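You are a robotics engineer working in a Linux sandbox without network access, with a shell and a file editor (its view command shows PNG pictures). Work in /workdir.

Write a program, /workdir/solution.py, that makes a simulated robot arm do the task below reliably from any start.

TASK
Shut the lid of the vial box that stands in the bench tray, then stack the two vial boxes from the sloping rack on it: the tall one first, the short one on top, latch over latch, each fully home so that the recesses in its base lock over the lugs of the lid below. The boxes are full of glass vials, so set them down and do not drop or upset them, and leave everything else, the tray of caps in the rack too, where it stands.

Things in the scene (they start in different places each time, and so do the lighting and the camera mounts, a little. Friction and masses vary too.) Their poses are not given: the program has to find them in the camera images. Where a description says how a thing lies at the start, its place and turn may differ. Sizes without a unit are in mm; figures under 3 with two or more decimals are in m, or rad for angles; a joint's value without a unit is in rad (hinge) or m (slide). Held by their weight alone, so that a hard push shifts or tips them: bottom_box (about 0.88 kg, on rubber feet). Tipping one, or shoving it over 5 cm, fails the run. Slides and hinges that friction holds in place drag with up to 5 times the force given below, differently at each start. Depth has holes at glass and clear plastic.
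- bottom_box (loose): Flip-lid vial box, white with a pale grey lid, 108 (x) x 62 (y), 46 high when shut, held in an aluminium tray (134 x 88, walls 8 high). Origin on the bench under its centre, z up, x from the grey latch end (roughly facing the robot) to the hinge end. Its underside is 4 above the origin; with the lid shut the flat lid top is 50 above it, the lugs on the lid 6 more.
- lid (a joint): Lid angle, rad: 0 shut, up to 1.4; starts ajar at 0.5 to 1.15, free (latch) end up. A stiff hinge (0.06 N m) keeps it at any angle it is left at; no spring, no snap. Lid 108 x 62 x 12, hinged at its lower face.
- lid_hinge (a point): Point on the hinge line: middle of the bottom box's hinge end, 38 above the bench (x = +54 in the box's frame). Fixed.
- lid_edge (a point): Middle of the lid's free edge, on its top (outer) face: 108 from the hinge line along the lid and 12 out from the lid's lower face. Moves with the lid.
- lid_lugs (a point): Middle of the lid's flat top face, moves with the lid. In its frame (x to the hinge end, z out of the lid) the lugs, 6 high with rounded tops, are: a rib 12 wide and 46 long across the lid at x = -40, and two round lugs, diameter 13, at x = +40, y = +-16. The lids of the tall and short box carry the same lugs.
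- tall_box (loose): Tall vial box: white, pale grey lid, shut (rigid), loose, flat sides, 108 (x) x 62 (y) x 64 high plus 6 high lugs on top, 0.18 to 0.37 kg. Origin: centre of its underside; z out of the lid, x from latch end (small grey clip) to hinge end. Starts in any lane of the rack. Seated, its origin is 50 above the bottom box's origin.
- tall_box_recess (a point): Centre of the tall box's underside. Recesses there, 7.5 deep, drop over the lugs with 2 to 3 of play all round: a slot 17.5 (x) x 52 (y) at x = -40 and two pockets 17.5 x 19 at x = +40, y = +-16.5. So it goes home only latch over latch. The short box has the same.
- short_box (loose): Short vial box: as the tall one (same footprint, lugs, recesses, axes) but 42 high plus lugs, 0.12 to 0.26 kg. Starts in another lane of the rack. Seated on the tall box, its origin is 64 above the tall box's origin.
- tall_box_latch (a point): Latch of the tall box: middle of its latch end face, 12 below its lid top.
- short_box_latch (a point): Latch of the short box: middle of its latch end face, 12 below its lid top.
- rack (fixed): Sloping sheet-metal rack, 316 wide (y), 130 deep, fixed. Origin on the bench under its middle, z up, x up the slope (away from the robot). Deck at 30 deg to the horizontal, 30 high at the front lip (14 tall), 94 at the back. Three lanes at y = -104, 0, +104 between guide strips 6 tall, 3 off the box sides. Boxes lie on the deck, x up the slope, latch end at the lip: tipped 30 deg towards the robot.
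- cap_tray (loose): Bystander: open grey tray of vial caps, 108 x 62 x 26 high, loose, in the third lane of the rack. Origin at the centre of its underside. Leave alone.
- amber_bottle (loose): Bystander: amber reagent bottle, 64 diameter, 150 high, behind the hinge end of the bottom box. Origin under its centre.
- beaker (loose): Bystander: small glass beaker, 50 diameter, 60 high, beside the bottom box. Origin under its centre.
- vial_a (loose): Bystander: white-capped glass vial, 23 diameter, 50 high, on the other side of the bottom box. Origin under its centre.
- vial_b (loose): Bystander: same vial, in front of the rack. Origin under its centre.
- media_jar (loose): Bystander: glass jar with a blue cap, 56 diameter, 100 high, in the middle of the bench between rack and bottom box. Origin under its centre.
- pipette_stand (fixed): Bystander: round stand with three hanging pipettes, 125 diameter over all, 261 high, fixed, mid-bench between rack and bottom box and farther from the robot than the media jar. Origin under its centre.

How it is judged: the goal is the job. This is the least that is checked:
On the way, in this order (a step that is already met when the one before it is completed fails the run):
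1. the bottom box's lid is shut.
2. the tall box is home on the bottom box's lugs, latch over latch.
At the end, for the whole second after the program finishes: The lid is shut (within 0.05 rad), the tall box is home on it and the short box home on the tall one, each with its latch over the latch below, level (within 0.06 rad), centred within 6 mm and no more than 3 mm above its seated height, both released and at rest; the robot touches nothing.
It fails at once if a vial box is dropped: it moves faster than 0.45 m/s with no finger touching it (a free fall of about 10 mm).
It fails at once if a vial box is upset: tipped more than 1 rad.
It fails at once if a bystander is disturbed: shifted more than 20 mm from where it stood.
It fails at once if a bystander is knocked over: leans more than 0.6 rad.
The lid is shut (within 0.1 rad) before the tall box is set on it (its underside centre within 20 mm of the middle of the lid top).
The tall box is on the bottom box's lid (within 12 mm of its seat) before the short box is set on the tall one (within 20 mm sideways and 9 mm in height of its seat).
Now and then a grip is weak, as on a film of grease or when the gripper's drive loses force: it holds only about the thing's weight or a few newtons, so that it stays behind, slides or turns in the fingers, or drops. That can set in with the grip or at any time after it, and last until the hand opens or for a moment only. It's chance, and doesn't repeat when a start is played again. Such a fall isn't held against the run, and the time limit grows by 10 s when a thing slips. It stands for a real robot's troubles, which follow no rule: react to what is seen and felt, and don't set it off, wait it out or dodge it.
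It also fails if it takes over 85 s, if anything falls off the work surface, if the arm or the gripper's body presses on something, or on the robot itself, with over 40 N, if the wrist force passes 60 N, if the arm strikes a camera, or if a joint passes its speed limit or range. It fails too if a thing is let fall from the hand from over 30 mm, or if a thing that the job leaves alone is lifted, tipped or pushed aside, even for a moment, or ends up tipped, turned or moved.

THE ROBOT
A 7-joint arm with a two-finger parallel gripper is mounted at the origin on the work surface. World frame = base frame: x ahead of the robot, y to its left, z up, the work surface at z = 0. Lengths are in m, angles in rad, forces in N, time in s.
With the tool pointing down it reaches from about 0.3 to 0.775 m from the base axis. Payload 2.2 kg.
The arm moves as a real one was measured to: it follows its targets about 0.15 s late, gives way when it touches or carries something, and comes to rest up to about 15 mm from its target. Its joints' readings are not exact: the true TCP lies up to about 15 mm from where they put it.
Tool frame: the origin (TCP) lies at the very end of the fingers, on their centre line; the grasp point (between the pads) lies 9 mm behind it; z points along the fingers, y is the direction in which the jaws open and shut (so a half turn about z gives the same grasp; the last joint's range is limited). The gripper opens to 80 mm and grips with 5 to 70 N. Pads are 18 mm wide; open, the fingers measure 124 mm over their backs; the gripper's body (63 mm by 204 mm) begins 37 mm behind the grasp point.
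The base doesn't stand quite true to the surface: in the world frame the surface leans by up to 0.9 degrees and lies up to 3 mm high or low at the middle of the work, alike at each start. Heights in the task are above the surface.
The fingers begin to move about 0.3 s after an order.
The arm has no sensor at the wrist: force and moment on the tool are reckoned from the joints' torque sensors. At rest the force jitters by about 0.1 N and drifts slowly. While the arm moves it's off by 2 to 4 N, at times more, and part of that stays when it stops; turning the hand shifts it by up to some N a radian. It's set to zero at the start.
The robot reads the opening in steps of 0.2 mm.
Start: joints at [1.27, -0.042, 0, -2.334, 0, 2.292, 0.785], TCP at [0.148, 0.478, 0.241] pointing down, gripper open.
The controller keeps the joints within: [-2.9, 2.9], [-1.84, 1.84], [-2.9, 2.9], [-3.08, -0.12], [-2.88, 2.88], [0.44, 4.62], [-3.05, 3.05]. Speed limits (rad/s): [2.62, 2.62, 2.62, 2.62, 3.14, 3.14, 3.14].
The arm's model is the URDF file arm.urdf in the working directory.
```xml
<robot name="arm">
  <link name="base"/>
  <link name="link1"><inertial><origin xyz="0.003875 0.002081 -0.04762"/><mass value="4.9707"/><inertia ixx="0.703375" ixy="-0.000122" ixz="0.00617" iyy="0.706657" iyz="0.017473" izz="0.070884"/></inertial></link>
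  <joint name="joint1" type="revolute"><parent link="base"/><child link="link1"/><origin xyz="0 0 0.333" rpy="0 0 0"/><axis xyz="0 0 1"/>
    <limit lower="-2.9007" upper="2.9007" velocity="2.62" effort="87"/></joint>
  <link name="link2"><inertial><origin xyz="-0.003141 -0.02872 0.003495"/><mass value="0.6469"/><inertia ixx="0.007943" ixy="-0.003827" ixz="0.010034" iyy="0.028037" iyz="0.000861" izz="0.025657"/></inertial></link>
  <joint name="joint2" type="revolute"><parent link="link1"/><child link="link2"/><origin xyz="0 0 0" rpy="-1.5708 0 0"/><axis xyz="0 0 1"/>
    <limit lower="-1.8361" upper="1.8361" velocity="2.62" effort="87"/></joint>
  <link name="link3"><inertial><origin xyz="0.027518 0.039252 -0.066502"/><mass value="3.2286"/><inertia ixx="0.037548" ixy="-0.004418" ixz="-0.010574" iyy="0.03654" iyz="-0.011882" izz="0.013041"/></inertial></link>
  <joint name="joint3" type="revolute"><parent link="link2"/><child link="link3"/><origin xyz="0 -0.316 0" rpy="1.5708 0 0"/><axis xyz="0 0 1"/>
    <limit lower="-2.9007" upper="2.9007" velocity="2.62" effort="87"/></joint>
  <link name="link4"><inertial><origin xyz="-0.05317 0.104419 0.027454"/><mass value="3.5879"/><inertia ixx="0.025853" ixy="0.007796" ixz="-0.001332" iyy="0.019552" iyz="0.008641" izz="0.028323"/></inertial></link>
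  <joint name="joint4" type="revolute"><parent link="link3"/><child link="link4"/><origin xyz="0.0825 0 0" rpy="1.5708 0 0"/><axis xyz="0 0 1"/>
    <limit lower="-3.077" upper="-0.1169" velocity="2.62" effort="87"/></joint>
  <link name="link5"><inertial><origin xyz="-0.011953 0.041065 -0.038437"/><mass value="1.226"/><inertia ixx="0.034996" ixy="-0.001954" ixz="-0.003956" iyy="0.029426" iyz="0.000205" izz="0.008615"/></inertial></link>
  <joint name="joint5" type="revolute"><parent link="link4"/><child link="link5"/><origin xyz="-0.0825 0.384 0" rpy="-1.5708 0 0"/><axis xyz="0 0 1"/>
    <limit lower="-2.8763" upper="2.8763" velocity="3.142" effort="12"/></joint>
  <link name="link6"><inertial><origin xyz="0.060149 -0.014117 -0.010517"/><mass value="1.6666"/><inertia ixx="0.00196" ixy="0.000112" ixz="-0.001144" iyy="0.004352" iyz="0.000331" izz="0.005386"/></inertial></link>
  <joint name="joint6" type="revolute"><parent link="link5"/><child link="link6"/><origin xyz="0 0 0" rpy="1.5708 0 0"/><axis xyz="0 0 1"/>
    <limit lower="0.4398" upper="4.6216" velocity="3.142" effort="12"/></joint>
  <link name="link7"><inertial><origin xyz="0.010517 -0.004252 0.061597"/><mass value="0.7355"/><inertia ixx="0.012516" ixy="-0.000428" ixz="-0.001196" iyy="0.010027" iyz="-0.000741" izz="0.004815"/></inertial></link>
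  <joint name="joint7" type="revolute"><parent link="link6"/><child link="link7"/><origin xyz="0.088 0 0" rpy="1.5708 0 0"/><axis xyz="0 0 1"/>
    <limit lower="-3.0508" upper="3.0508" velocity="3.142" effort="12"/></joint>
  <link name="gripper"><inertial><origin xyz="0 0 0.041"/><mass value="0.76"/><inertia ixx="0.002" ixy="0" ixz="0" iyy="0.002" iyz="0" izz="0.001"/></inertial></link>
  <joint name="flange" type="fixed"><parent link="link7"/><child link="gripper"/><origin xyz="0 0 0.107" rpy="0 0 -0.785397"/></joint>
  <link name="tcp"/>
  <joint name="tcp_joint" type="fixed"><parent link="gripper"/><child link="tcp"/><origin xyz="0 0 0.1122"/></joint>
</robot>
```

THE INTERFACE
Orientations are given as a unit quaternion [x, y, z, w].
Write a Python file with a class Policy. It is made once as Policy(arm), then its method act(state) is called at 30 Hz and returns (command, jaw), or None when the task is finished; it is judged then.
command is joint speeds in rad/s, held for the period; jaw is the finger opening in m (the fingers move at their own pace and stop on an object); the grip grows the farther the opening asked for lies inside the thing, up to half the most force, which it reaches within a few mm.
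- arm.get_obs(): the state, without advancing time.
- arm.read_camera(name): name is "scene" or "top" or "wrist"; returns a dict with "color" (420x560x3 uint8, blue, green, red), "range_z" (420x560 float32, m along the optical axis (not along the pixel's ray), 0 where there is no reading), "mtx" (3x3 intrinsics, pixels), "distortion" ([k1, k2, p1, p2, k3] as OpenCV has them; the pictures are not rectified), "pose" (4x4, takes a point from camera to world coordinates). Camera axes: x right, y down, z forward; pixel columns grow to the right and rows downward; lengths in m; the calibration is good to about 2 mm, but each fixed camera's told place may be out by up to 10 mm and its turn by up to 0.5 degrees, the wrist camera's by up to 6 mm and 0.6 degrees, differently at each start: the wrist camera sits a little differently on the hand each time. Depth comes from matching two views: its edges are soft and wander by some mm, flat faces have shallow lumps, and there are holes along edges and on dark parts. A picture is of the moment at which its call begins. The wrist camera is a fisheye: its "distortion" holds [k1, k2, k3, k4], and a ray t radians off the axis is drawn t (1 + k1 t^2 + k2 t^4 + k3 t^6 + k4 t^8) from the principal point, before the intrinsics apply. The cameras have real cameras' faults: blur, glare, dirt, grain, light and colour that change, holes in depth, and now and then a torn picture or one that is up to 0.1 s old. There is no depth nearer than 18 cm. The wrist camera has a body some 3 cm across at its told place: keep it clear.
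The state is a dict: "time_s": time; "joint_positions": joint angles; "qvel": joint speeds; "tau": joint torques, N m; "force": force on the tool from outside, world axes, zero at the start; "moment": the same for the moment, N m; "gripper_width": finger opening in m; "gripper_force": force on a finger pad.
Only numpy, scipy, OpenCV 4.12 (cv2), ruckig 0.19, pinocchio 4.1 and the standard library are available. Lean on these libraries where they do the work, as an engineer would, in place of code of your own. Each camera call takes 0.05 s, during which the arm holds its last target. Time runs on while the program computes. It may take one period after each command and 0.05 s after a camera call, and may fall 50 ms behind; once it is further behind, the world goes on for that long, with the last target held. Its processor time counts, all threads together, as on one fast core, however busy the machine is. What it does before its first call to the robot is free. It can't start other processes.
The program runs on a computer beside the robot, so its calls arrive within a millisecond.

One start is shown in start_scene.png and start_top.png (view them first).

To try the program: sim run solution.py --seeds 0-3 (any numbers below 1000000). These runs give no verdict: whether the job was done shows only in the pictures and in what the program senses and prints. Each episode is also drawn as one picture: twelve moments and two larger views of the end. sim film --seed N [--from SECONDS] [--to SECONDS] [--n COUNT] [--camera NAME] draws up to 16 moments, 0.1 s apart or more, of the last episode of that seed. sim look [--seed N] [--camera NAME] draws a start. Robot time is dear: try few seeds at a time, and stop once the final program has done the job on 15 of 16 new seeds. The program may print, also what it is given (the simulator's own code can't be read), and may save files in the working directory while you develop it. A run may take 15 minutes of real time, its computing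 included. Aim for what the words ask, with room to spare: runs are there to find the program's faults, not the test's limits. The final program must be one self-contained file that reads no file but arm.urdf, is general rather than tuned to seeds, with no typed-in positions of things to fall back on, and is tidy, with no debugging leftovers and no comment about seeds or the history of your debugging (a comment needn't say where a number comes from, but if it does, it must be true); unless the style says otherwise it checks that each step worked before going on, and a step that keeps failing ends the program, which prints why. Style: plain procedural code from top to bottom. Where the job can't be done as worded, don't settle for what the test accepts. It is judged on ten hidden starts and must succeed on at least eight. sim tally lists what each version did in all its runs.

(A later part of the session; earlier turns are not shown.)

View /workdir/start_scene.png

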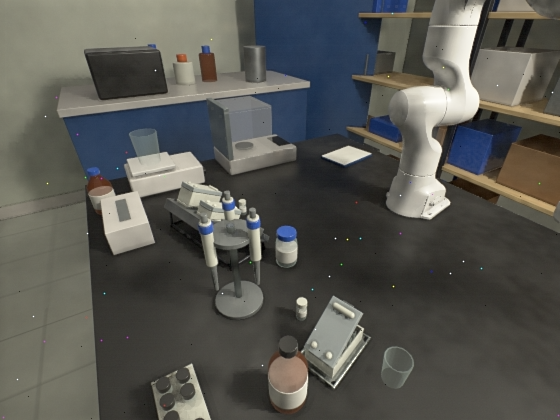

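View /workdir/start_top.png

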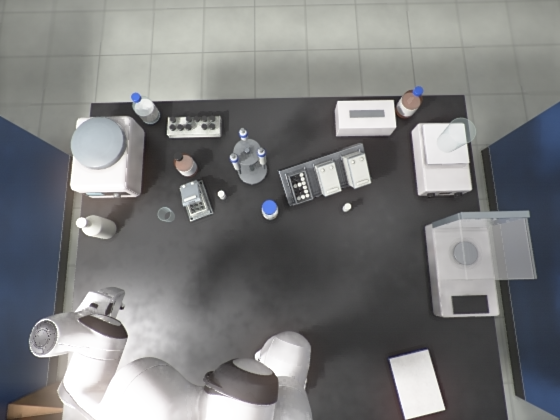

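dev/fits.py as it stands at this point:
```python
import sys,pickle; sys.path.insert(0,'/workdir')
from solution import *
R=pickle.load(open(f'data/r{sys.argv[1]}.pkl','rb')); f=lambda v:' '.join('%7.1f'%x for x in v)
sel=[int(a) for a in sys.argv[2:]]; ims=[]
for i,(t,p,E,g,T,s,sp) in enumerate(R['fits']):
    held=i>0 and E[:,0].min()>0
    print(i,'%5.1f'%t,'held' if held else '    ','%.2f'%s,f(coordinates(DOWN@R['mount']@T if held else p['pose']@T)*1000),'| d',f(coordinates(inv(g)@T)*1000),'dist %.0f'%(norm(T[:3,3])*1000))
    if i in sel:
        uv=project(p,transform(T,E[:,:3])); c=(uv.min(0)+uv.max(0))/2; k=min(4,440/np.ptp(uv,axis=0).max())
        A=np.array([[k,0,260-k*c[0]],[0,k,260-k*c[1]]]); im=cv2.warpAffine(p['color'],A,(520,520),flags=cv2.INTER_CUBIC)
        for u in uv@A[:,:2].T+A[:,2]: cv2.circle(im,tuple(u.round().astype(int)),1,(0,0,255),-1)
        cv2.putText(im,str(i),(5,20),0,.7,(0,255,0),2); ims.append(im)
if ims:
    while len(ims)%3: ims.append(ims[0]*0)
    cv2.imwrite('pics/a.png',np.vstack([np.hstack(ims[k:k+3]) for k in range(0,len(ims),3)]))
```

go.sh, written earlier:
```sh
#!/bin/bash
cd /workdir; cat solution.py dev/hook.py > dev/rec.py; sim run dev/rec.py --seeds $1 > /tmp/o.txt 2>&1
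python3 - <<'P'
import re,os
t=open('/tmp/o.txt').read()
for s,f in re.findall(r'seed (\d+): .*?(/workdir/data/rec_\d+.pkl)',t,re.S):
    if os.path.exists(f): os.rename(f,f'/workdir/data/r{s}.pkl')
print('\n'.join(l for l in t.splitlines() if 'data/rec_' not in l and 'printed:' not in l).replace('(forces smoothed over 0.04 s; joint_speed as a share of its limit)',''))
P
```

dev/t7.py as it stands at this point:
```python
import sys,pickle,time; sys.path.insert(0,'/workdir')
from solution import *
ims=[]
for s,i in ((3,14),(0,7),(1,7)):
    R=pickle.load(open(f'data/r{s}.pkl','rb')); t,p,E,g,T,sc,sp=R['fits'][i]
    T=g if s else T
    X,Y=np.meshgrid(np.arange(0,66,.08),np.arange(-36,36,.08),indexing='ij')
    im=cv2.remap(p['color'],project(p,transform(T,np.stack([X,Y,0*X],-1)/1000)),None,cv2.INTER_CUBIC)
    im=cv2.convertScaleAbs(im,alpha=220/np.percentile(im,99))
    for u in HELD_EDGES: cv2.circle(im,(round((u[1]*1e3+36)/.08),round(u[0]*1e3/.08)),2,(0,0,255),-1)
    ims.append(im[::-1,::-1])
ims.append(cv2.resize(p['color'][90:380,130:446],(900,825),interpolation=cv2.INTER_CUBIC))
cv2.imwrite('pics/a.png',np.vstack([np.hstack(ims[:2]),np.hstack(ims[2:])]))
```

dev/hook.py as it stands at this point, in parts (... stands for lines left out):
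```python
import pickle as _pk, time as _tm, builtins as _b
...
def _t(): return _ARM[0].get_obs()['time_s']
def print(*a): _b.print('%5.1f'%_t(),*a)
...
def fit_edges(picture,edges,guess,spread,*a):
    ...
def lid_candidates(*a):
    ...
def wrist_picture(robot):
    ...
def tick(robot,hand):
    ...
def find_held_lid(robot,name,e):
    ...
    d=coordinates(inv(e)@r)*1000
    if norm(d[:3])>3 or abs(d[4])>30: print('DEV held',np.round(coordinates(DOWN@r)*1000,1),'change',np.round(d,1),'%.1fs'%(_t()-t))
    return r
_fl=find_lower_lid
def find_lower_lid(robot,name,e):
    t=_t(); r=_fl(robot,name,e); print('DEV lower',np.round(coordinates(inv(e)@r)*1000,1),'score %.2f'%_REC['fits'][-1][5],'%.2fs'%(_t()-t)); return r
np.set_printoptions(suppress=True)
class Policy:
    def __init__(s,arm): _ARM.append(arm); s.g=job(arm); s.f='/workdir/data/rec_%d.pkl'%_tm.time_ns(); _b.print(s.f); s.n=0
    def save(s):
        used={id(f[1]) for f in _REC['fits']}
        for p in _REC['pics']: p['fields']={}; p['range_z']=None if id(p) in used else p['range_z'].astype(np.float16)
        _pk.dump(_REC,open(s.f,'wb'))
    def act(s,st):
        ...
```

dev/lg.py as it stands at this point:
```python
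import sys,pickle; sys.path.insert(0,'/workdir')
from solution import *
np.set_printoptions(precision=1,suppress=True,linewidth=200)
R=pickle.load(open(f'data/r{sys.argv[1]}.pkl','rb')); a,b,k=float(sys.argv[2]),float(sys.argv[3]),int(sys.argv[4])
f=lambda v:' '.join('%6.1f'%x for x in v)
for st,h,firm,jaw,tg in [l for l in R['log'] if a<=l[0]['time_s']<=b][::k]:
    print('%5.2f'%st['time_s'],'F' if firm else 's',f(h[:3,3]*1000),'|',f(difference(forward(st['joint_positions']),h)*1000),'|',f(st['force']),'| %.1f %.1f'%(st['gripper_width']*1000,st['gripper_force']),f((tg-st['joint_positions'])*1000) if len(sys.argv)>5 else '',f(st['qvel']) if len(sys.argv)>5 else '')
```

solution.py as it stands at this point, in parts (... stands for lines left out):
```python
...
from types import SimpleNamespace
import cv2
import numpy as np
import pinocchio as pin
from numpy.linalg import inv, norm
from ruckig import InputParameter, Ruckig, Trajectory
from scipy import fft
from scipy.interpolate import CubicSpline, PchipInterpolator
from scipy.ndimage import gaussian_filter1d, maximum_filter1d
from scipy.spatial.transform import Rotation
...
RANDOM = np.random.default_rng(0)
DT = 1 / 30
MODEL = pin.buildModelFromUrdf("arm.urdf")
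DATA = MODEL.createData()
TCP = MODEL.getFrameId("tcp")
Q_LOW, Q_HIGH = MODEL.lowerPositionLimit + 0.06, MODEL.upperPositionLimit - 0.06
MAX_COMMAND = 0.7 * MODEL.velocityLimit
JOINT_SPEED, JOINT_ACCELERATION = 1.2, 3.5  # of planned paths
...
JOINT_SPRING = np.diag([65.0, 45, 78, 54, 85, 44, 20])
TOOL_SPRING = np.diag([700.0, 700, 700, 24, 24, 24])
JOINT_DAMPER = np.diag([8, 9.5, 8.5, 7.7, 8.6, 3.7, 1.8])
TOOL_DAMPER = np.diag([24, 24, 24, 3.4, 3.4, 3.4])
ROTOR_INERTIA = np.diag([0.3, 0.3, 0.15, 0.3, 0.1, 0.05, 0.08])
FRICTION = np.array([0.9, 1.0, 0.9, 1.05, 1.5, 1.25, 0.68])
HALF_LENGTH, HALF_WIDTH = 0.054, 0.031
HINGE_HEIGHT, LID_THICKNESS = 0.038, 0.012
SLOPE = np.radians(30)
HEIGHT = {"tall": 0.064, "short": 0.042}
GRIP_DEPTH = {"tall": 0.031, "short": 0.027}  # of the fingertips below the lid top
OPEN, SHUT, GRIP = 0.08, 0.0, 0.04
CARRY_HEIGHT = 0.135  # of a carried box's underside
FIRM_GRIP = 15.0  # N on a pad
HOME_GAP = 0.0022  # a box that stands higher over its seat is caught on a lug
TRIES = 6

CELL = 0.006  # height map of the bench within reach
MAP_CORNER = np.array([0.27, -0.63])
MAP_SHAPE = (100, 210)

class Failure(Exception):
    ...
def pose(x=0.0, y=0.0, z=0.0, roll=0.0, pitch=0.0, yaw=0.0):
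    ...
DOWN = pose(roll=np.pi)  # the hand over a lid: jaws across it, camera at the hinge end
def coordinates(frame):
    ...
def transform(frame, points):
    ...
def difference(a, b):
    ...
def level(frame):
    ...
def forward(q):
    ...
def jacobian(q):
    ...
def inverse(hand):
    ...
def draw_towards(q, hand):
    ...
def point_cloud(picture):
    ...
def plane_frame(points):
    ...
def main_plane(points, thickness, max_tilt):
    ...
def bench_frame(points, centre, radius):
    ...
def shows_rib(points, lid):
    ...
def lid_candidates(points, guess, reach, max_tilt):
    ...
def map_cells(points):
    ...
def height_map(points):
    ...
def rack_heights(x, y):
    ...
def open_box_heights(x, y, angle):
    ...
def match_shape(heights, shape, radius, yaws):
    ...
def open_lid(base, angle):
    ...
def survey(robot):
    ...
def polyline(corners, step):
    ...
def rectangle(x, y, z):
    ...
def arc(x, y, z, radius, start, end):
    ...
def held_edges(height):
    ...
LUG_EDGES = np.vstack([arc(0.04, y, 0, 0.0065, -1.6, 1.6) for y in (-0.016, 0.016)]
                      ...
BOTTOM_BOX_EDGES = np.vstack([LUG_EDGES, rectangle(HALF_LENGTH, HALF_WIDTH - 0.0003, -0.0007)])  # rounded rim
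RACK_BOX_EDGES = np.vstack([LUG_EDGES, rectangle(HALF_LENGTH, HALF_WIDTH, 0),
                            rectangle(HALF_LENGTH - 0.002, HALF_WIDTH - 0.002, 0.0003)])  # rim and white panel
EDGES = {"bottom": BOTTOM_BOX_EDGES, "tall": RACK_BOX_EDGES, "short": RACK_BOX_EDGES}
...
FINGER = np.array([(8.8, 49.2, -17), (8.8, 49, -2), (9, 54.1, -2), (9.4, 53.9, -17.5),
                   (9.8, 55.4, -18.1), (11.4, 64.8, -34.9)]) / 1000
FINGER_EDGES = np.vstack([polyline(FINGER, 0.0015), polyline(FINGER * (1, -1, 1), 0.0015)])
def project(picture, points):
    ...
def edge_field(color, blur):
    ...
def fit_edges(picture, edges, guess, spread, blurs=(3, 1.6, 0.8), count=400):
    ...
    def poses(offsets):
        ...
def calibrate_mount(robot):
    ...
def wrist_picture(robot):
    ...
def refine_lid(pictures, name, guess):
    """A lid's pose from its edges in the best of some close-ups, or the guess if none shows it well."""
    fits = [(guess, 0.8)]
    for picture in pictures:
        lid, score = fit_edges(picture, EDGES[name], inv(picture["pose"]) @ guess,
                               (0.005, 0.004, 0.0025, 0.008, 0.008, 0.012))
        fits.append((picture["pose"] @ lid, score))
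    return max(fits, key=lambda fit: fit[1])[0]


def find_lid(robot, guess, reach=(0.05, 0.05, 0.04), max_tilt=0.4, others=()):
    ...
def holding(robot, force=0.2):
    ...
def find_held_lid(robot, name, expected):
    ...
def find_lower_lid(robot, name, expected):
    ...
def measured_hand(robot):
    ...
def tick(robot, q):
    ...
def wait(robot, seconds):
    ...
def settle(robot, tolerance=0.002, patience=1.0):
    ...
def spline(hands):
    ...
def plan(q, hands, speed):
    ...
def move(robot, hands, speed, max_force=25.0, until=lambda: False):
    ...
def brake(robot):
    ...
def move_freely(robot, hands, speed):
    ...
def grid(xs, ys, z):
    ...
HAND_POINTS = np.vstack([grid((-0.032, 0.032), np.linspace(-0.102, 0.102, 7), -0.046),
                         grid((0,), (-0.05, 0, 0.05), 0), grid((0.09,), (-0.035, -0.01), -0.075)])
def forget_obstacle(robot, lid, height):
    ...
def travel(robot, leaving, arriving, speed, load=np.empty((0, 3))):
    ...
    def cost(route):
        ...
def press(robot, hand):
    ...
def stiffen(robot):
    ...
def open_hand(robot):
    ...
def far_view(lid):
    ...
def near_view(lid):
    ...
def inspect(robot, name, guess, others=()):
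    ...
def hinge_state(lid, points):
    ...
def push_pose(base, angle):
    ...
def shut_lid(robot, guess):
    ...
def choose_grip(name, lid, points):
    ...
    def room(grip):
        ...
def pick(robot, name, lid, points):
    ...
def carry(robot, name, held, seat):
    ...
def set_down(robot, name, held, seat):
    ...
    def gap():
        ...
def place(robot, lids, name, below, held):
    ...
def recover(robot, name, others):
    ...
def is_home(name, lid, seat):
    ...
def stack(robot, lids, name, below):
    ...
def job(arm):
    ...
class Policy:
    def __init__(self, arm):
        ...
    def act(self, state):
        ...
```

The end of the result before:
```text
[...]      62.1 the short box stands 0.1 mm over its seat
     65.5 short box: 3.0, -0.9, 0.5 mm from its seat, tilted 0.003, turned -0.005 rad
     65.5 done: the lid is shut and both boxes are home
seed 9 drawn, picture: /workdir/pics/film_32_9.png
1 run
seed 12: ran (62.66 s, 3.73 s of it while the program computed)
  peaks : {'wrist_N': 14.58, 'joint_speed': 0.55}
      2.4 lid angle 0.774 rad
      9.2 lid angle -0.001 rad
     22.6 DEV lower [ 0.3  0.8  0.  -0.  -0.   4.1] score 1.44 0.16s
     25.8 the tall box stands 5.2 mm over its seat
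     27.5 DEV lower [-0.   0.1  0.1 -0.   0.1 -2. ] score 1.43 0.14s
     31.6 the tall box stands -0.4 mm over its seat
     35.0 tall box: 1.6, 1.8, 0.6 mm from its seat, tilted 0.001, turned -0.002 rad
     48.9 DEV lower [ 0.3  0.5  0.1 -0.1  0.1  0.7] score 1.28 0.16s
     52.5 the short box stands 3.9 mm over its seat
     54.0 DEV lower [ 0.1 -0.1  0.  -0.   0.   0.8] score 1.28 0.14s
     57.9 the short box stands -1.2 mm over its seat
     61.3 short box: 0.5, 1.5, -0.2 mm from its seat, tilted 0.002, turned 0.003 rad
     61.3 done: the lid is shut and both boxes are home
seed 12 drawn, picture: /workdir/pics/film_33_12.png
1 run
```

```bash
cd /workdir && cat > dev/t13.py <<'E'
import sys,pickle; sys.path.insert(0,'/workdir')
import solution as S
from solution import *
rng=np.random.default_rng(1)
for s in (9,12):
    R=pickle.load(open(f'data/r{s}.pkl','rb'))
    for (t,p,E,g,T,sc,sp) in R['fits']:
        if E[:,0].min()>0.02:
            name='bottom' if len(E)==len(EDGES['bottom'][EDGES['bottom'][:,0]>0.025]) else 'tall'
            S.wrist_picture=lambda r:p
            W=p['pose']@T; ok=miss=bad=0
            for k in range(30):
                G=W@pose(*rng.uniform(-.018,.018,2),yaw=rng.uniform(-.06,.06))
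                L=S.find_lower_lid(None,name,G)
                d=coordinates(inv(W)@L)
                if L is G: miss+=1
                elif norm(d[:2])<0.0015: ok+=1
                else: bad+=1; print('   bad',np.round(d*1000,1))
            print(s,'%.1f'%t,name,'ok',ok,'fallback',miss,'bad',bad)
E
python3 dev/t13.py; awk 'length>120{print FILENAME": "FNR}' solution.py; python3 - <<'E'
import ast,re
s=open('/workdir/solution.py').read(); t=ast.parse(s)
names=[n.name for n in ast.walk(t) if isinstance(n,ast.FunctionDef)]+[x.id for n in t.body if isinstance(n,ast.Assign) for tt in n.targets for x in ast.walk(tt) if isinstance(x,ast.Name)]+[a.asname or a.name for n in t.body if isinstance(n,(ast.Import,ast.ImportFrom)) for a in n.names]
print([n for n in names if len(re.findall(r'\b'+n+r'\b',s))<2])
E
```

```text
9 23.9 bottom ok 30 fallback 0 bad 0
9 58.5 tall ok 30 fallback 0 bad 0
12 22.6 bottom ok 30 fallback 0 bad 0
12 27.5 bottom ok 30 fallback 0 bad 0
12 48.9 tall ok 30 fallback 0 bad 0
12 54.0 tall ok 30 fallback 0 bad 0
['__init__', 'act']
```

```bash
cd /workdir && sim run solution.py --seeds 100-103 2>&1
```

```text
seed 100: ran (51.69 s, 1.79 s of it while the program computed)
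  peaks (forces smoothed over 0.04 s; joint_speed as a share of its limit): {'wrist_N': 12.38, 'joint_speed': 0.64}
  printed:
    lid angle 1.119 rad
    lid angle -0.005 rad
    the tall box stands 0.1 mm over its seat
    tall box: 0.8, -2.3, 0.4 mm from its seat, tilted 0.007, turned -0.001 rad
    the short box stands -0.2 mm over its seat
    short box: -0.5, -0.8, -0.4 mm from its seat, tilted 0.003, turned -0.005 rad
    done: the lid is shut and both boxes are home
seed 101: ran (53.18 s, 2.04 s of it while the program computed)
  peaks (forces smoothed over 0.04 s; joint_speed as a share of its limit): {'wrist_N': 15.0, 'joint_speed': 0.69}
  printed:
    lid angle 0.800 rad
    lid angle -0.001 rad
    the tall box stands 0.2 mm over its seat
    tall box: 2.7, 1.4, 1.9 mm from its seat, tilted 0.013, turned 0.011 rad
    the short box stands -1.5 mm over its seat
    short box: 2.0, 0.1, -1.3 mm from its seat, tilted 0.013, turned 0.001 rad
    done: the lid is shut and both boxes are home
seed 102: ran (50.71 s, 1.54 s of it while the program computed)
  peaks (forces smoothed over 0.04 s; joint_speed as a share of its limit): {'wrist_N': 17.5, 'joint_speed': 0.57}
  printed:
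    lid angle 0.953 rad
    lid angle -0.004 rad
    the tall box stands 0.1 mm over its seat
    tall box: 1.2, -1.8, 0.9 mm from its seat, tilted 0.005, turned -0.002 rad
    the short box stands -0.5 mm over its seat
    short box: 0.5, -1.8, -0.5 mm from its seat, tilted 0.003, turned -0.001 rad
    done: the lid is shut and both boxes are home
seed 103: ran (58.08 s, 1.94 s of it while the program computed)
  peaks (forces smoothed over 0.04 s; joint_speed as a share of its limit): {'wrist_N': 12.99, 'joint_speed': 0.51}
  printed:
    lid angle 0.832 rad
    lid angle -0.005 rad
    no firm grip on the tall box
    looking for the tall box
    tall box: -135.8, -493.3, 5.5 mm from its seat, tilted 0.510, turned -0.156 rad
    the tall box stands -0.2 mm over its seat
    tall box: 1.6, -0.1, -0.2 mm from its seat, tilted 0.007, turned -0.001 rad
    the short box stands -0.3 mm over its seat
    short box: 0.2, -0.9, -0.3 mm from its seat, tilted 0.002, turned -0.001 rad
    done: the lid is shut and both boxes are home
seed 100 drawn, picture: /workdir/pics/film_37_100.png
seed 101 drawn, picture: /workdir/pics/film_37_101.png
seed 102 drawn, picture: /workdir/pics/film_37_102.png
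seed 103 drawn, picture: /workdir/pics/film_37_103.png
4 run
```

View /workdir/pics/film_37_101.png

```bash
cd /workdir && dev/go.sh 101 && python3 dev/fits.py 101
```

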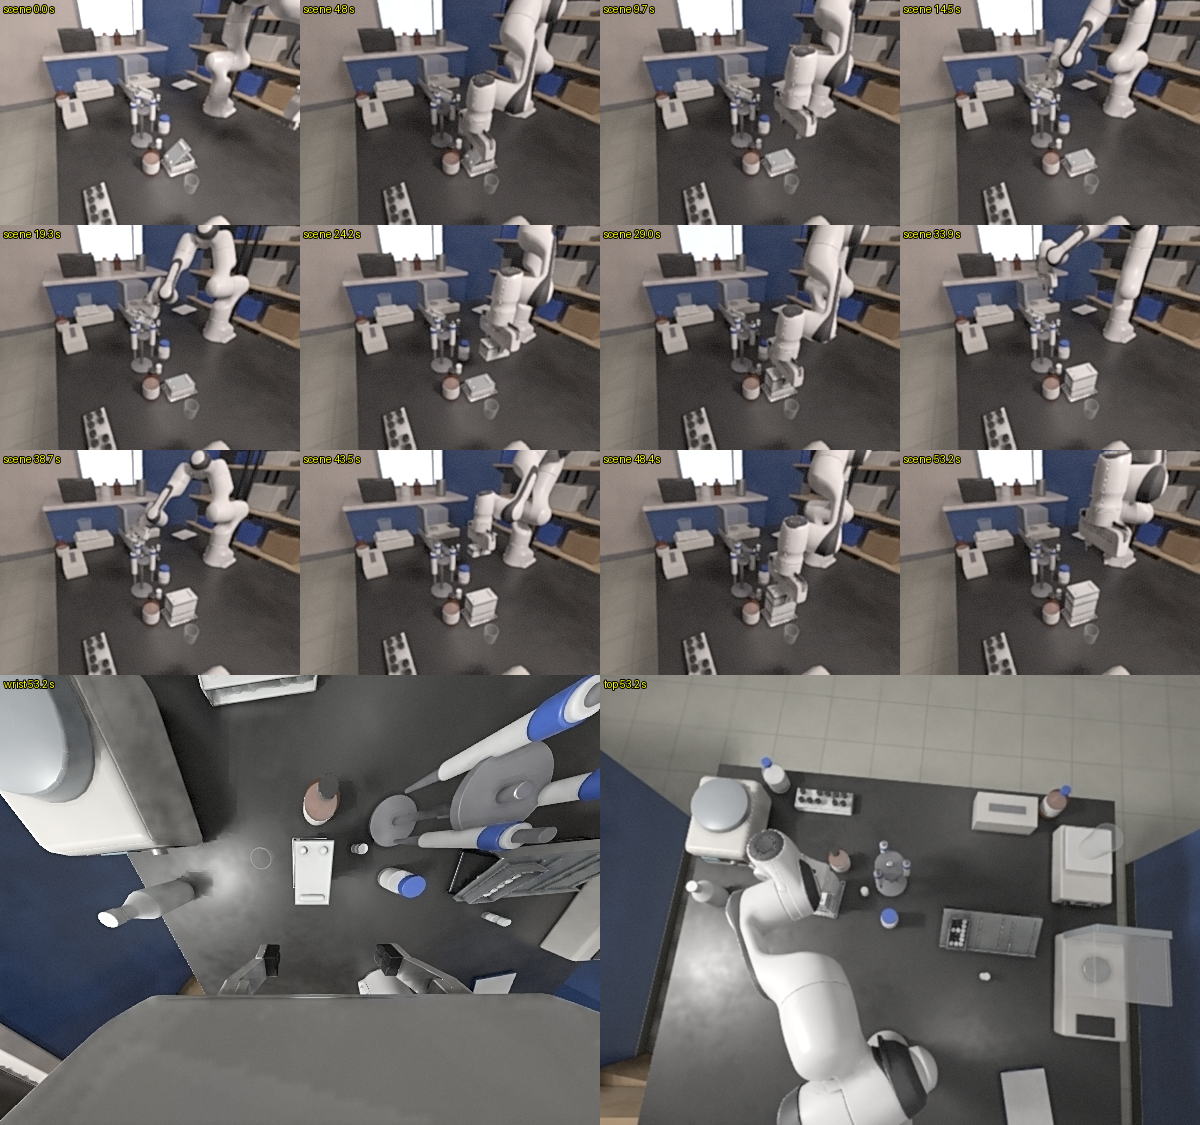

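```text
seed 101: ran (80.78 s, 2.92 s of it while the program computed)
  peaks : {'wrist_N': 15.13, 'joint_speed': 0.69}
      2.5 lid angle 0.800 rad
      9.3 lid angle 0.000 rad
     24.9 DEV lower [ 0.4  0.3 -0.2  0.  -0.1  3.6] score 1.24 0.05s
     28.2 the tall box stands 0.4 mm over its seat
     31.3 tall box: 3.1, 1.4, 2.2 mm from its seat, tilted 0.016, turned 0.012 rad
     38.3 DEV lower [ 0.1 -0.3 -0.2 -0.   0.   1.8] score 1.24 0.10s
     42.1 the tall box stands 0.7 mm over its seat
     45.4 tall box: 2.9, 1.7, 2.5 mm from its seat, tilted 0.017, turned 0.011 rad
     52.4 DEV lower [ 0.   0.  -0.1 -0.3 -0.3  1. ] score 1.27 0.12s
     56.3 the tall box stands 0.3 mm over its seat
     59.5 tall box: 2.1, 0.2, 1.1 mm from its seat, tilted 0.002, turned -0.002 rad
     73.1 DEV lower [ 0.4  0.6  0.1 -0.1 -0.1 -0.9] score 1.22 0.10s
     76.4 the short box stands -0.2 mm over its seat
     79.4 short box: 0.6, -0.5, 0.0 mm from its seat, tilted 0.003, turned 0.002 rad
     79.4 done: the lid is shut and both boxes are home
seed 101 drawn, picture: /workdir/pics/film_38_101.png
1 run
0   0.1      1.98   148.6   476.2   241.2 -3140.0     2.4  1273.8 | d    -1.0     0.8    -2.2     1.5     1.8    -3.8 dist 121
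1   9.2      1.53   496.2   259.4    50.2    -2.1   -23.5   -93.3 | d    -1.2     0.1    -0.7     4.4    -0.2    -4.3 dist 141
2   9.3      1.52   495.9   259.4    50.0    -5.4   -25.4   -92.4 | d    -1.5     0.2    -0.8     1.2    -2.1    -3.4 dist 141
3  16.0      1.31   379.2  -301.7   116.1   -34.7  -534.2    28.3 | d    -0.0     3.1    -1.0     3.4    -5.0   -12.8 dist 141
4  16.1      1.31   379.2  -301.7   116.1   -34.6  -534.2    27.9 | d    -0.0     3.1    -1.0     3.3    -5.0   -13.1 dist 141
5  18.6 held 1.42    -0.7     0.3    31.7    -0.5     7.0     0.3 | d    -0.7     0.3     0.7    -0.5     7.0     0.3 dist 101
6  19.6 held 1.46    -0.7     0.3    31.6    -0.9     5.0     0.9 | d     0.0    -0.0    -0.1    -0.4    -2.0     0.6 dist 101
7  24.8 held 1.39    -0.6     0.1    31.5    -0.4     1.8     0.2 | d     0.1    -0.2    -0.1     0.5    -3.2    -0.7 dist 101
8  24.9 held 1.24    28.8     0.0   -73.0    -1.7     6.9     3.9 | d     0.4     0.3    -0.2     0.0    -0.1     3.6 dist 171
9  31.3      1.23   498.3   261.2   116.3   -10.2   -39.3   -78.9 | d    -1.8     1.0     1.1    -3.3   -15.6    10.7 dist 135
10  31.3      1.23   498.3   261.1   116.3    -6.7   -39.2   -78.1 | d    -1.8     0.9     1.1     0.1   -15.5    11.5 dist 135
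11  33.3      1.36   497.9   260.4   114.9    -7.8   -23.6   -88.6 | d    -2.4     0.2    -0.3    -0.9     1.1   -10.4 dist 143
12  33.4      1.36   497.9   260.4   114.9    -6.8   -23.5   -88.0 | d    -2.4     0.2    -0.3     0.1     1.2    -9.8 dist 143
13  35.9 held 1.38    -2.1    -0.1    30.0     7.5     2.0     1.1 | d    -2.1    -0.1    -1.0     7.5     2.0     1.1 dist 103
14  37.0 held 1.39    -2.1    -0.1    29.9     8.8     1.0     0.7 | d    -0.0    -0.0    -0.1     1.4    -1.0    -0.3 dist 103
15  38.2 held 1.40    -2.0    -0.1    29.9    11.2    -1.1    -0.3 | d     0.1     0.0     0.0     2.4    -2.1    -1.0 dist 103
16  38.3 held 1.24    28.2     1.4   -74.9     9.0     1.0     6.6 | d     0.1    -0.3    -0.2    -0.0     0.0     1.8 dist 173
17  45.3      1.20   498.3   261.1   116.3    -8.5   -38.3   -77.1 | d    -0.6     1.2     1.2    -1.9   -14.4    10.7 dist 135
18  45.4      1.20   498.2   261.1   116.3    -8.8   -39.4   -77.1 | d    -0.6     1.2     1.1    -2.2   -15.5    10.7 dist 136
19  47.5      1.35   497.8   260.2   114.9    -3.5   -21.4   -88.0 | d    -1.2     0.3    -0.3     3.3     2.6   -10.8 dist 142
20  47.6      1.35   497.8   260.2   114.9    -3.1   -21.5   -88.5 | d    -1.2     0.3    -0.3     3.6     2.5   -11.3 dist 142
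21  50.0 held 1.41    -1.7    -0.0    30.1     3.1    -0.7     0.9 | d    -1.7    -0.0    -0.9     3.1    -0.7     0.9 dist 102
22  51.0 held 1.41    -1.7    -0.0    30.0     2.6    -2.2     0.4 | d    -0.0     0.0    -0.1    -0.4    -1.5    -0.5 dist 103
23  52.3 held 1.40    -1.7     0.0    29.9     4.2    -4.6    -0.1 | d     0.0     0.0    -0.1     1.6    -2.4    -0.5 dist 103
24  52.4 held 1.27    28.3     1.0   -74.9     2.3    -1.8     4.9 | d     0.0     0.0    -0.1    -0.3    -0.3     1.0 dist 173
25  59.5      1.34   497.3   259.7   114.8    -4.4   -22.7   -88.8 | d    -1.2     0.4    -0.4     2.5     1.3    -2.0 dist 137
26  59.5      1.34   497.3   259.7   114.8    -4.5   -22.4   -89.0 | d    -1.3     0.4    -0.4     2.5     1.6    -2.1 dist 137
27  64.3      1.33   388.7  -405.6    98.4   -34.4  -528.7    28.9 | d    -0.5     3.0    -1.1     4.4    -4.2     3.1 dist 141
28  64.4      1.32   388.7  -405.6    98.4   -34.2  -529.0    27.9 | d    -0.5     3.0    -1.0     4.1    -4.5     2.3 dist 140
29  66.9 held 1.41     0.6     0.2    27.2    -0.3    -4.6    -2.5 | d     0.6     0.2     0.2    -0.3    -4.6    -2.5 dist 102
30  68.2 held 1.51     0.6     0.3    27.2     0.2    -3.8    -3.6 | d     0.0     0.0     0.0     0.6     0.7    -1.2 dist 102
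31  73.0 held 1.43     0.7     0.2    27.2     2.1    -5.0    -2.8 | d     0.0    -0.1    -0.0     1.9    -1.1     0.8 dist 102
32  73.1 held 1.22    31.1     1.2   -54.7     1.3    -2.9    -4.5 | d     0.4     0.6     0.1    -0.1    -0.1    -0.9 dist 153
33  79.3      1.37   497.4   260.1   157.0    -5.5   -26.2   -88.1 | d    -2.2     0.5    -0.2     2.6    -1.4     1.8 dist 139
34  79.4      1.38   497.4   260.1   156.9    -4.1   -25.8   -88.2 | d    -2.2     0.5    -0.2     3.9    -1.0     1.7 dist 139
```

```bash
cd /workdir && cat > dev/t14.py <<'E'
import sys,pickle,time; sys.path.insert(0,'/workdir')
from solution import *
f=lambda v:' '.join('%6.1f'%x for x in v)
R=pickle.load(open('data/r101.pkl','rb'))
true=R['fits'][11][1]['pose']@R['fits'][11][4]
SP=(0.005, 0.004, 0.0025, 0.008, 0.008, 0.012)
for i in (9,17,25):
    t,p,E,g,T,s,sp=R['fits'][i]
    for lab,G,sp,bl in (('guess',g,SP,(3,1.6,0.8)),('guess fine',g,SP,(1.6,1.1,0.8)),('guess 2',g,SP,(2,1.2,0.8)),('true',inv(p['pose'])@true,SP,(3,1.6,.8)),('true fine',inv(p['pose'])@true,(0.001,0.001,0.001,.004,.004,.004),(0.8,)),('refit',T,(0.001,0.001,0.0015,.008,.015,.012),(0.8,0.8))):
        o=[]
        for k in range(3):
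            L,s=fit_edges(p,E,G,sp,bl); o.append('%.2f '%s+f(coordinates(inv(true)@p['pose']@L)[[0,1,2,4,5]]*1000))
        print(i,'%-10s'%lab,' | '.join(o))
E
python3 dev/t14.py; python3 dev/fits.py 101 9 11 25 >/dev/null
```

View /workdir/pics/a.png

```text
9 guess      1.23    0.4    0.8    1.4  -15.0    9.3 | 1.23    0.3    0.7    1.2  -13.8    9.3 | 1.23    0.3    0.8    1.3  -15.6    7.8
9 guess fine 1.35   -0.1    0.2    0.1    0.3   -0.8 | 1.35   -0.1    0.2    0.1    0.3   -0.8 | 1.35   -0.1    0.2    0.1    0.4   -0.8
9 guess 2    1.35   -0.1    0.2    0.1    0.2   -0.7 | 1.35   -0.1    0.2    0.1    0.2   -0.6 | 1.35   -0.1    0.1    0.1    0.3   -0.6
9 true       1.22    0.3    0.8    1.4  -14.2    8.6 | 1.22    0.3    0.8    1.4  -13.7    9.0 | 1.23    0.3    0.8    1.2  -12.8    8.3
9 true fine  1.35   -0.1    0.2    0.1    0.3   -0.4 | 1.35   -0.1    0.2    0.1    0.5   -0.0 | 1.35   -0.1    0.2    0.1    0.5   -0.3
9 refit      1.35   -0.1    0.2    0.2   -1.4    0.5 | 1.35   -0.1    0.2    0.2   -1.3    0.5 | 1.35   -0.1    0.2    0.2   -1.4    0.6
17 guess      1.20    0.3    0.7    1.3  -13.9   11.3 | 1.20    0.3    0.7    1.3  -13.4   11.4 | 1.19    0.3    0.7    1.3  -13.1   11.7
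17 guess fine 1.34   -0.2   -0.1    0.0   -0.2    0.4 | 1.34   -0.2   -0.1    0.0   -0.1    0.5 | 1.34   -0.2   -0.1    0.0   -0.2    0.4
17 guess 2    1.34   -0.2   -0.1    0.0   -0.3    0.4 | 1.34   -0.2   -0.1    0.0   -0.2    0.4 | 1.34   -0.2   -0.1    0.0    0.1    0.3
17 true       1.20    0.3    0.7    1.3  -13.9   11.5 | 1.20    0.3    0.7    1.3  -15.2   10.7 | 1.20    0.3    0.7    1.2  -13.3   11.5
17 true fine  1.34   -0.2   -0.1    0.0   -0.2    0.6 | 1.34   -0.2   -0.1   -0.0    0.6    0.2 | 1.34   -0.2   -0.1    0.0    0.3    0.3
17 refit      1.34   -0.1   -0.0    0.2   -2.7    1.4 | 1.34   -0.1   -0.0    0.2   -2.6    1.5 | 1.34   -0.1   -0.0    0.2   -2.5    1.5
25 guess      1.34   -0.5   -0.7   -0.0    1.1   -0.3 | 1.34   -0.5   -0.7   -0.1    1.2   -0.4 | 1.34   -0.5   -0.7   -0.0    1.0   -0.4
25 guess fine 1.34   -0.5   -0.7   -0.0    1.0   -0.3 | 1.34   -0.5   -0.7   -0.1    1.0   -0.4 | 1.34   -0.5   -0.7   -0.1    1.1   -0.3
25 guess 2    1.34   -0.5   -0.7   -0.0    1.0   -0.3 | 1.34   -0.5   -0.7   -0.1    1.1   -0.5 | 1.34   -0.5   -0.7   -0.0    1.1   -0.4
25 true       1.34   -0.5   -0.7   -0.1    1.5   -0.6 | 1.34   -0.5   -0.7   -0.1    1.5   -0.5 | 1.34   -0.5   -0.7   -0.0    0.8   -0.5
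25 true fine  1.33   -0.5   -0.7   -0.0    0.9   -0.5 | 1.33   -0.5   -0.7   -0.0    1.0   -0.3 | 1.33   -0.5   -0.7   -0.0    0.7   -0.3
25 refit      1.34   -0.5   -0.7   -0.0    1.4   -0.5 | 1.34   -0.5   -0.7   -0.0    1.5   -0.6 | 1.34   -0.5   -0.7   -0.0    1.4   -0.5
```

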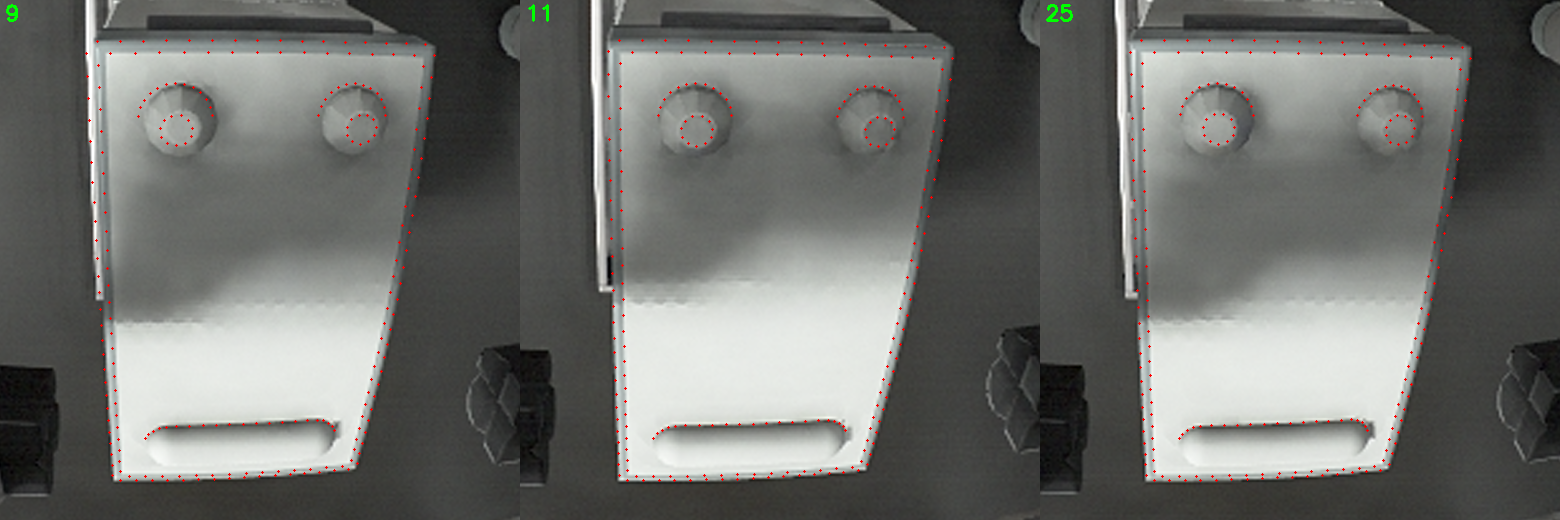

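```bash
cd /workdir && python3 - <<'E'
s=open('solution.py').read()
def rep(a,b):
    global s
    assert s.count(a)==1,a
    s=s.replace(a,b)
rep('''    for picture in pictures:
        lid, score = fit_edges(picture, EDGES[name], inv(picture["pose"]) @ guess,
                               (0.005, 0.004, 0.0025, 0.008, 0.008, 0.012))
        fits.append((picture["pose"] @ lid, score))
''','''    for picture in pictures:
        for blurs in ((3, 1.6, 0.8), (1.6, 0.8)):  # a coarse start reaches farther but merges the rim with the tray
            lid, score = fit_edges(picture, EDGES[name], inv(picture["pose"]) @ guess,
                                   (0.005, 0.004, 0.0025, 0.008, 0.008, 0.012), blurs)
            fits.append((picture["pose"] @ lid, score))
''')
rep("HOME_GAP = 0.0022","HOME_GAP = 0.0025")
open('solution.py','w').write(s)
E
cat > dev/t15.py <<'E'
import sys,pickle,time; sys.path.insert(0,'/workdir')
from solution import *
f=lambda v:' '.join('%6.1f'%x for x in v)
SP=(0.005, 0.004, 0.0025, 0.008, 0.008, 0.012); n=0
for s in (0,1,2,3,4,5,6,8,9,10,11,12,101):
    R=pickle.load(open(f'data/r{s}.pkl','rb'))
    for i,(t,p,E,g,T,sc,sp) in enumerate(R['fits']):
        if i==0 or E[:,0].min()>0: continue
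        name='bottom' if i<3 else 'tall'; n+=1
        A,a=fit_edges(p,EDGES[name],g,SP); B,b=fit_edges(p,EDGES[name],g,SP,(1.6,.8))
        d=coordinates(inv(A)@B)
        if norm(d[:3])>0.0006 or norm(d[3:])>0.008: print(s,i,name,'%.2f %.2f'%(a,b),f(d*1000))
print(n)
E
python3 dev/t15.py
```

```text
Traceback (most recent call last):
  File "/workdir/dev/t15.py", line 10, in <module>
    A,a=fit_edges(p,EDGES[name],g,SP); B,b=fit_edges(p,EDGES[name],g,SP,(1.6,.8))
        ~~~~~~~~~^^^^^^^^^^^^^^^^^^^^
  File "/workdir/solution.py", line 369, in fit_edges
    if blur not in picture["fields"]:
                   ~~~~~~~^^^^^^^^^^
KeyError: 'fields'
```

```bash
cd /workdir && sed -i "s/        name='bottom' if i<3/        p['fields']={}; name='bottom' if i<3/" dev/t15.py && python3 dev/t15.py
```

```text
0 1 bottom 1.06 1.07   -0.4    0.4    1.1    2.9    2.8    3.7
0 3 tall 1.08 1.08   -0.2    0.1   -0.6    1.1    7.5    0.8
1 23 tall 1.25 1.25    0.0    0.4    0.5    0.2   -1.8   -1.1
4 1 bottom 1.05 1.03    4.1   -0.5   -4.8    2.5    3.6   -1.6
4 2 bottom 1.22 1.26    0.5   -0.0   -0.7   -6.3    3.7    3.7
8 1 bottom 1.03 1.04    8.5   -1.2   -6.5    4.5    8.4  -10.5
8 2 bottom 1.14 1.29   -0.2    5.6   -0.2    0.2   -0.6   -0.4
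8 3 tall 1.17 1.19   -0.4    0.1   -0.6    3.4    5.1   -1.6
8 4 tall 1.18 1.19   -0.4    0.1   -0.6    3.6    5.4   -2.0
10 4 tall 1.12 1.15   -0.2    0.2   -0.6    3.8    4.4   -1.2
10 18 tall 1.17 1.17    0.1   -0.0   -0.7   -1.0    0.3   -0.8
11 2 bottom 1.29 1.31    0.4   -0.3   -1.1    1.1    3.3   -3.8
101 9 tall 1.23 1.35   -0.4   -0.5   -1.1    3.2   14.9   -9.6
101 10 tall 1.23 1.35   -0.5   -0.6   -1.3    3.9   14.5  -10.5
101 17 tall 1.19 1.34   -0.5   -0.8   -1.2    3.8   13.1  -10.1
101 18 tall 1.20 1.34   -0.5   -0.7   -1.3    3.4   15.1  -10.7
182
```

```bash
cd /workdir && sim run solution.py --seeds 104-107 2>&1 | sed 's/ (forces smoothed.*limit)//'
```

```text
seed 104: ran (51.18 s, 1.94 s of it while the program computed)
  peaks: {'wrist_N': 16.11, 'joint_speed': 0.65}
  printed:
    lid angle 0.664 rad
    lid angle -0.006 rad
    the tall box stands 0.2 mm over its seat
    tall box: 0.4, -1.3, 0.6 mm from its seat, tilted 0.007, turned -0.003 rad
    the short box stands -0.4 mm over its seat
    short box: -0.3, -1.1, -0.5 mm from its seat, tilted 0.004, turned -0.006 rad
    done: the lid is shut and both boxes are home
seed 105: ran (50.77 s, 2.25 s of it while the program computed)
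  peaks: {'wrist_N': 14.16, 'joint_speed': 0.42}
  printed:
    lid angle 0.868 rad
    lid angle -0.008 rad
    the tall box stands 0.5 mm over its seat
    tall box: 1.0, -1.7, 0.3 mm from its seat, tilted 0.009, turned -0.002 rad
    the short box stands -0.0 mm over its seat
    short box: -0.4, -1.6, -0.1 mm from its seat, tilted 0.001, turned -0.003 rad
    done: the lid is shut and both boxes are home
seed 106: ran (31.07 s, 1.09 s of it while the program computed)
  peaks: {'wrist_N': 12.83, 'joint_speed': 0.41}
  printed:
    lid angle 0.850 rad
    lid angle -0.002 rad
    the tall box stands 0.2 mm over its seat
    tall box: 1.9, 0.4, 0.6 mm from its seat, tilted 0.008, turned -0.000 rad
    stopped: there is no room for the gripper at the short box
seed 107: ran (50.54 s, 1.88 s of it while the program computed)
  peaks: {'wrist_N': 11.57, 'joint_speed': 0.56}
  printed:
    lid angle 0.929 rad
    lid angle -0.008 rad
    the tall box stands 0.2 mm over its seat
    tall box: 0.7, -2.5, 0.3 mm from its seat, tilted 0.007, turned -0.003 rad
    the short box stands -0.3 mm over its seat
    short box: -0.8, -1.3, -0.1 mm from its seat, tilted 0.001, turned -0.003 rad
    done: the lid is shut and both boxes are home
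seed 104 drawn, picture: /workdir/pics/film_42_104.png
seed 105 drawn, picture: /workdir/pics/film_42_105.png
seed 106 drawn, picture: /workdir/pics/film_42_106.png
seed 107 drawn, picture: /workdir/pics/film_42_107.png
4 run
```

View /workdir/pics/film_42_106.png

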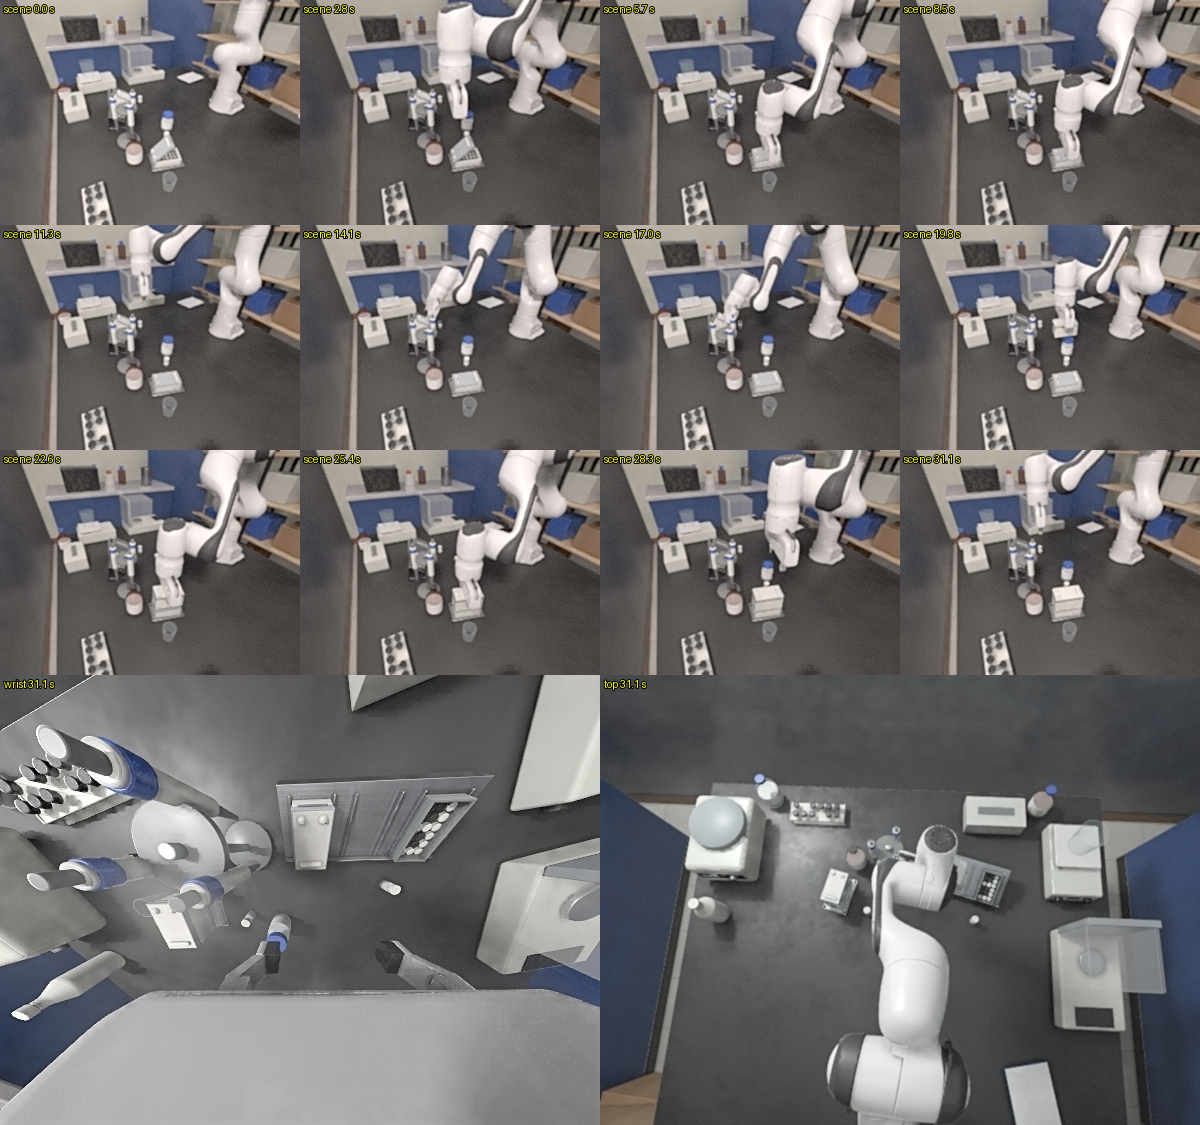

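```bash
cd /workdir && python3 - <<'E'
h=open('dev/hook.py').read()
h=h.replace("class Policy:","""_cg0=choose_grip
def choose_grip(name,lid,points):
    _REC.setdefault('grips',[]).append((name,lid,points.astype(np.float32))); r=_cg0(name,lid,points); print('DEV grip',np.round(coordinates(r@DOWN)*1000)); return r
_sv=survey
def survey(robot):
    r=_sv(robot); _REC['survey']=(dict(r),robot.obstacles.astype(np.float32)); return r
class Policy:""")
open('dev/hook.py','w').write(h)
E
dev/go.sh 106; cat > dev/t16.py <<'E'
import sys,pickle; sys.path.insert(0,'/workdir')
from solution import *
R=pickle.load(open(f'data/r{sys.argv[1]}.pkl','rb'))
name,lid,P=R['grips'][-1]; lids,O=R['survey']
print(name,coordinates(lid),coordinates(lids[name]))
def draw(P,ax,sel):
    im=np.full((600,600,3),255,np.uint8)
    u=lambda p:(int(300+p[ax[0]]*1500*(-1 if ax[0]==1 else 1)),int(400-p[ax[1]]*1500))
    for Q,c in P:
        for p in Q[sel(Q)]: cv2.circle(im,u(p),1,c,-1)
    g=pose(z=-GRIP_DEPTH[name])@DOWN
    c=transform(g,np.array([(x,y,z) for x in(-.0315,.0315) for y in(-.102,.102) for z in(-.046,-.112)]))
    cv2.rectangle(im,u(c.min(0)),u(c.max(0)),(0,160,0),2)
    for k in range(-200,201,50): cv2.putText(im,str(k),u(np.eye(3)[ax[0]]*k/1000+np.eye(3)[ax[1]]*-0.12),0,.4,(0,0,0))
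    return im
S=[(transform(inv(lid),P),(255,0,0)),(transform(inv(lids[name]),O),(0,0,255))]
cv2.imwrite('pics/a.png',np.hstack([draw(S,(1,0),lambda Q:(Q[:,2]>0.0)&(Q[:,2]<0.12)),draw(S,(1,2),lambda Q:abs(Q[:,0])<0.06),draw(S,(0,2),lambda Q:(Q[:,1]>0.04)&(Q[:,1]<0.125))]))
E
python3 dev/t16.py 106
```

View /workdir/pics/a.png

```text
seed 106: ran (39.73 s, 1.68 s of it while the program computed)
  peaks : {'wrist_N': 12.5, 'joint_speed': 0.41}
      2.8 lid angle 0.850 rad
      9.8 lid angle -0.001 rad
     11.9 DEV grip [  0.   0. -31.  -0.  -0.   0.]
     16.5 no firm grip on the tall box
     16.5 looking for the tall box
     19.1 tall box: 132.8, -402.8, -0.1 mm from its seat, tilted 0.517, turned 0.014 rad
     20.2 DEV grip [  0.   0. -31.  -0.  -0.   0.]
     29.7 DEV held [ -1.2  -2.6  30.1   9.4 -54.5  -4.8] change [ -0.3  -0.1  -1.2  -0.8 -52.   -0.4] 0.1s
     29.7 DEV lower [ 0.9  0.6 -0.   0.1  0.   2.3] score 1.30 0.05s
     33.2 the tall box stands 0.1 mm over its seat
     36.5 tall box: 0.8, 0.2, 0.6 mm from its seat, tilted 0.006, turned -0.003 rad
     38.3 stopped: there is no room for the gripper at the short box
seed 106 drawn, picture: /workdir/pics/film_43_106.png
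1 run
short [ 0.62159055 -0.10632034  0.10647642 -0.02084073 -0.55104332 -0.23954497] [ 0.60568383 -0.10169472  0.09337307  0.         -0.52359878 -0.28      ]
```

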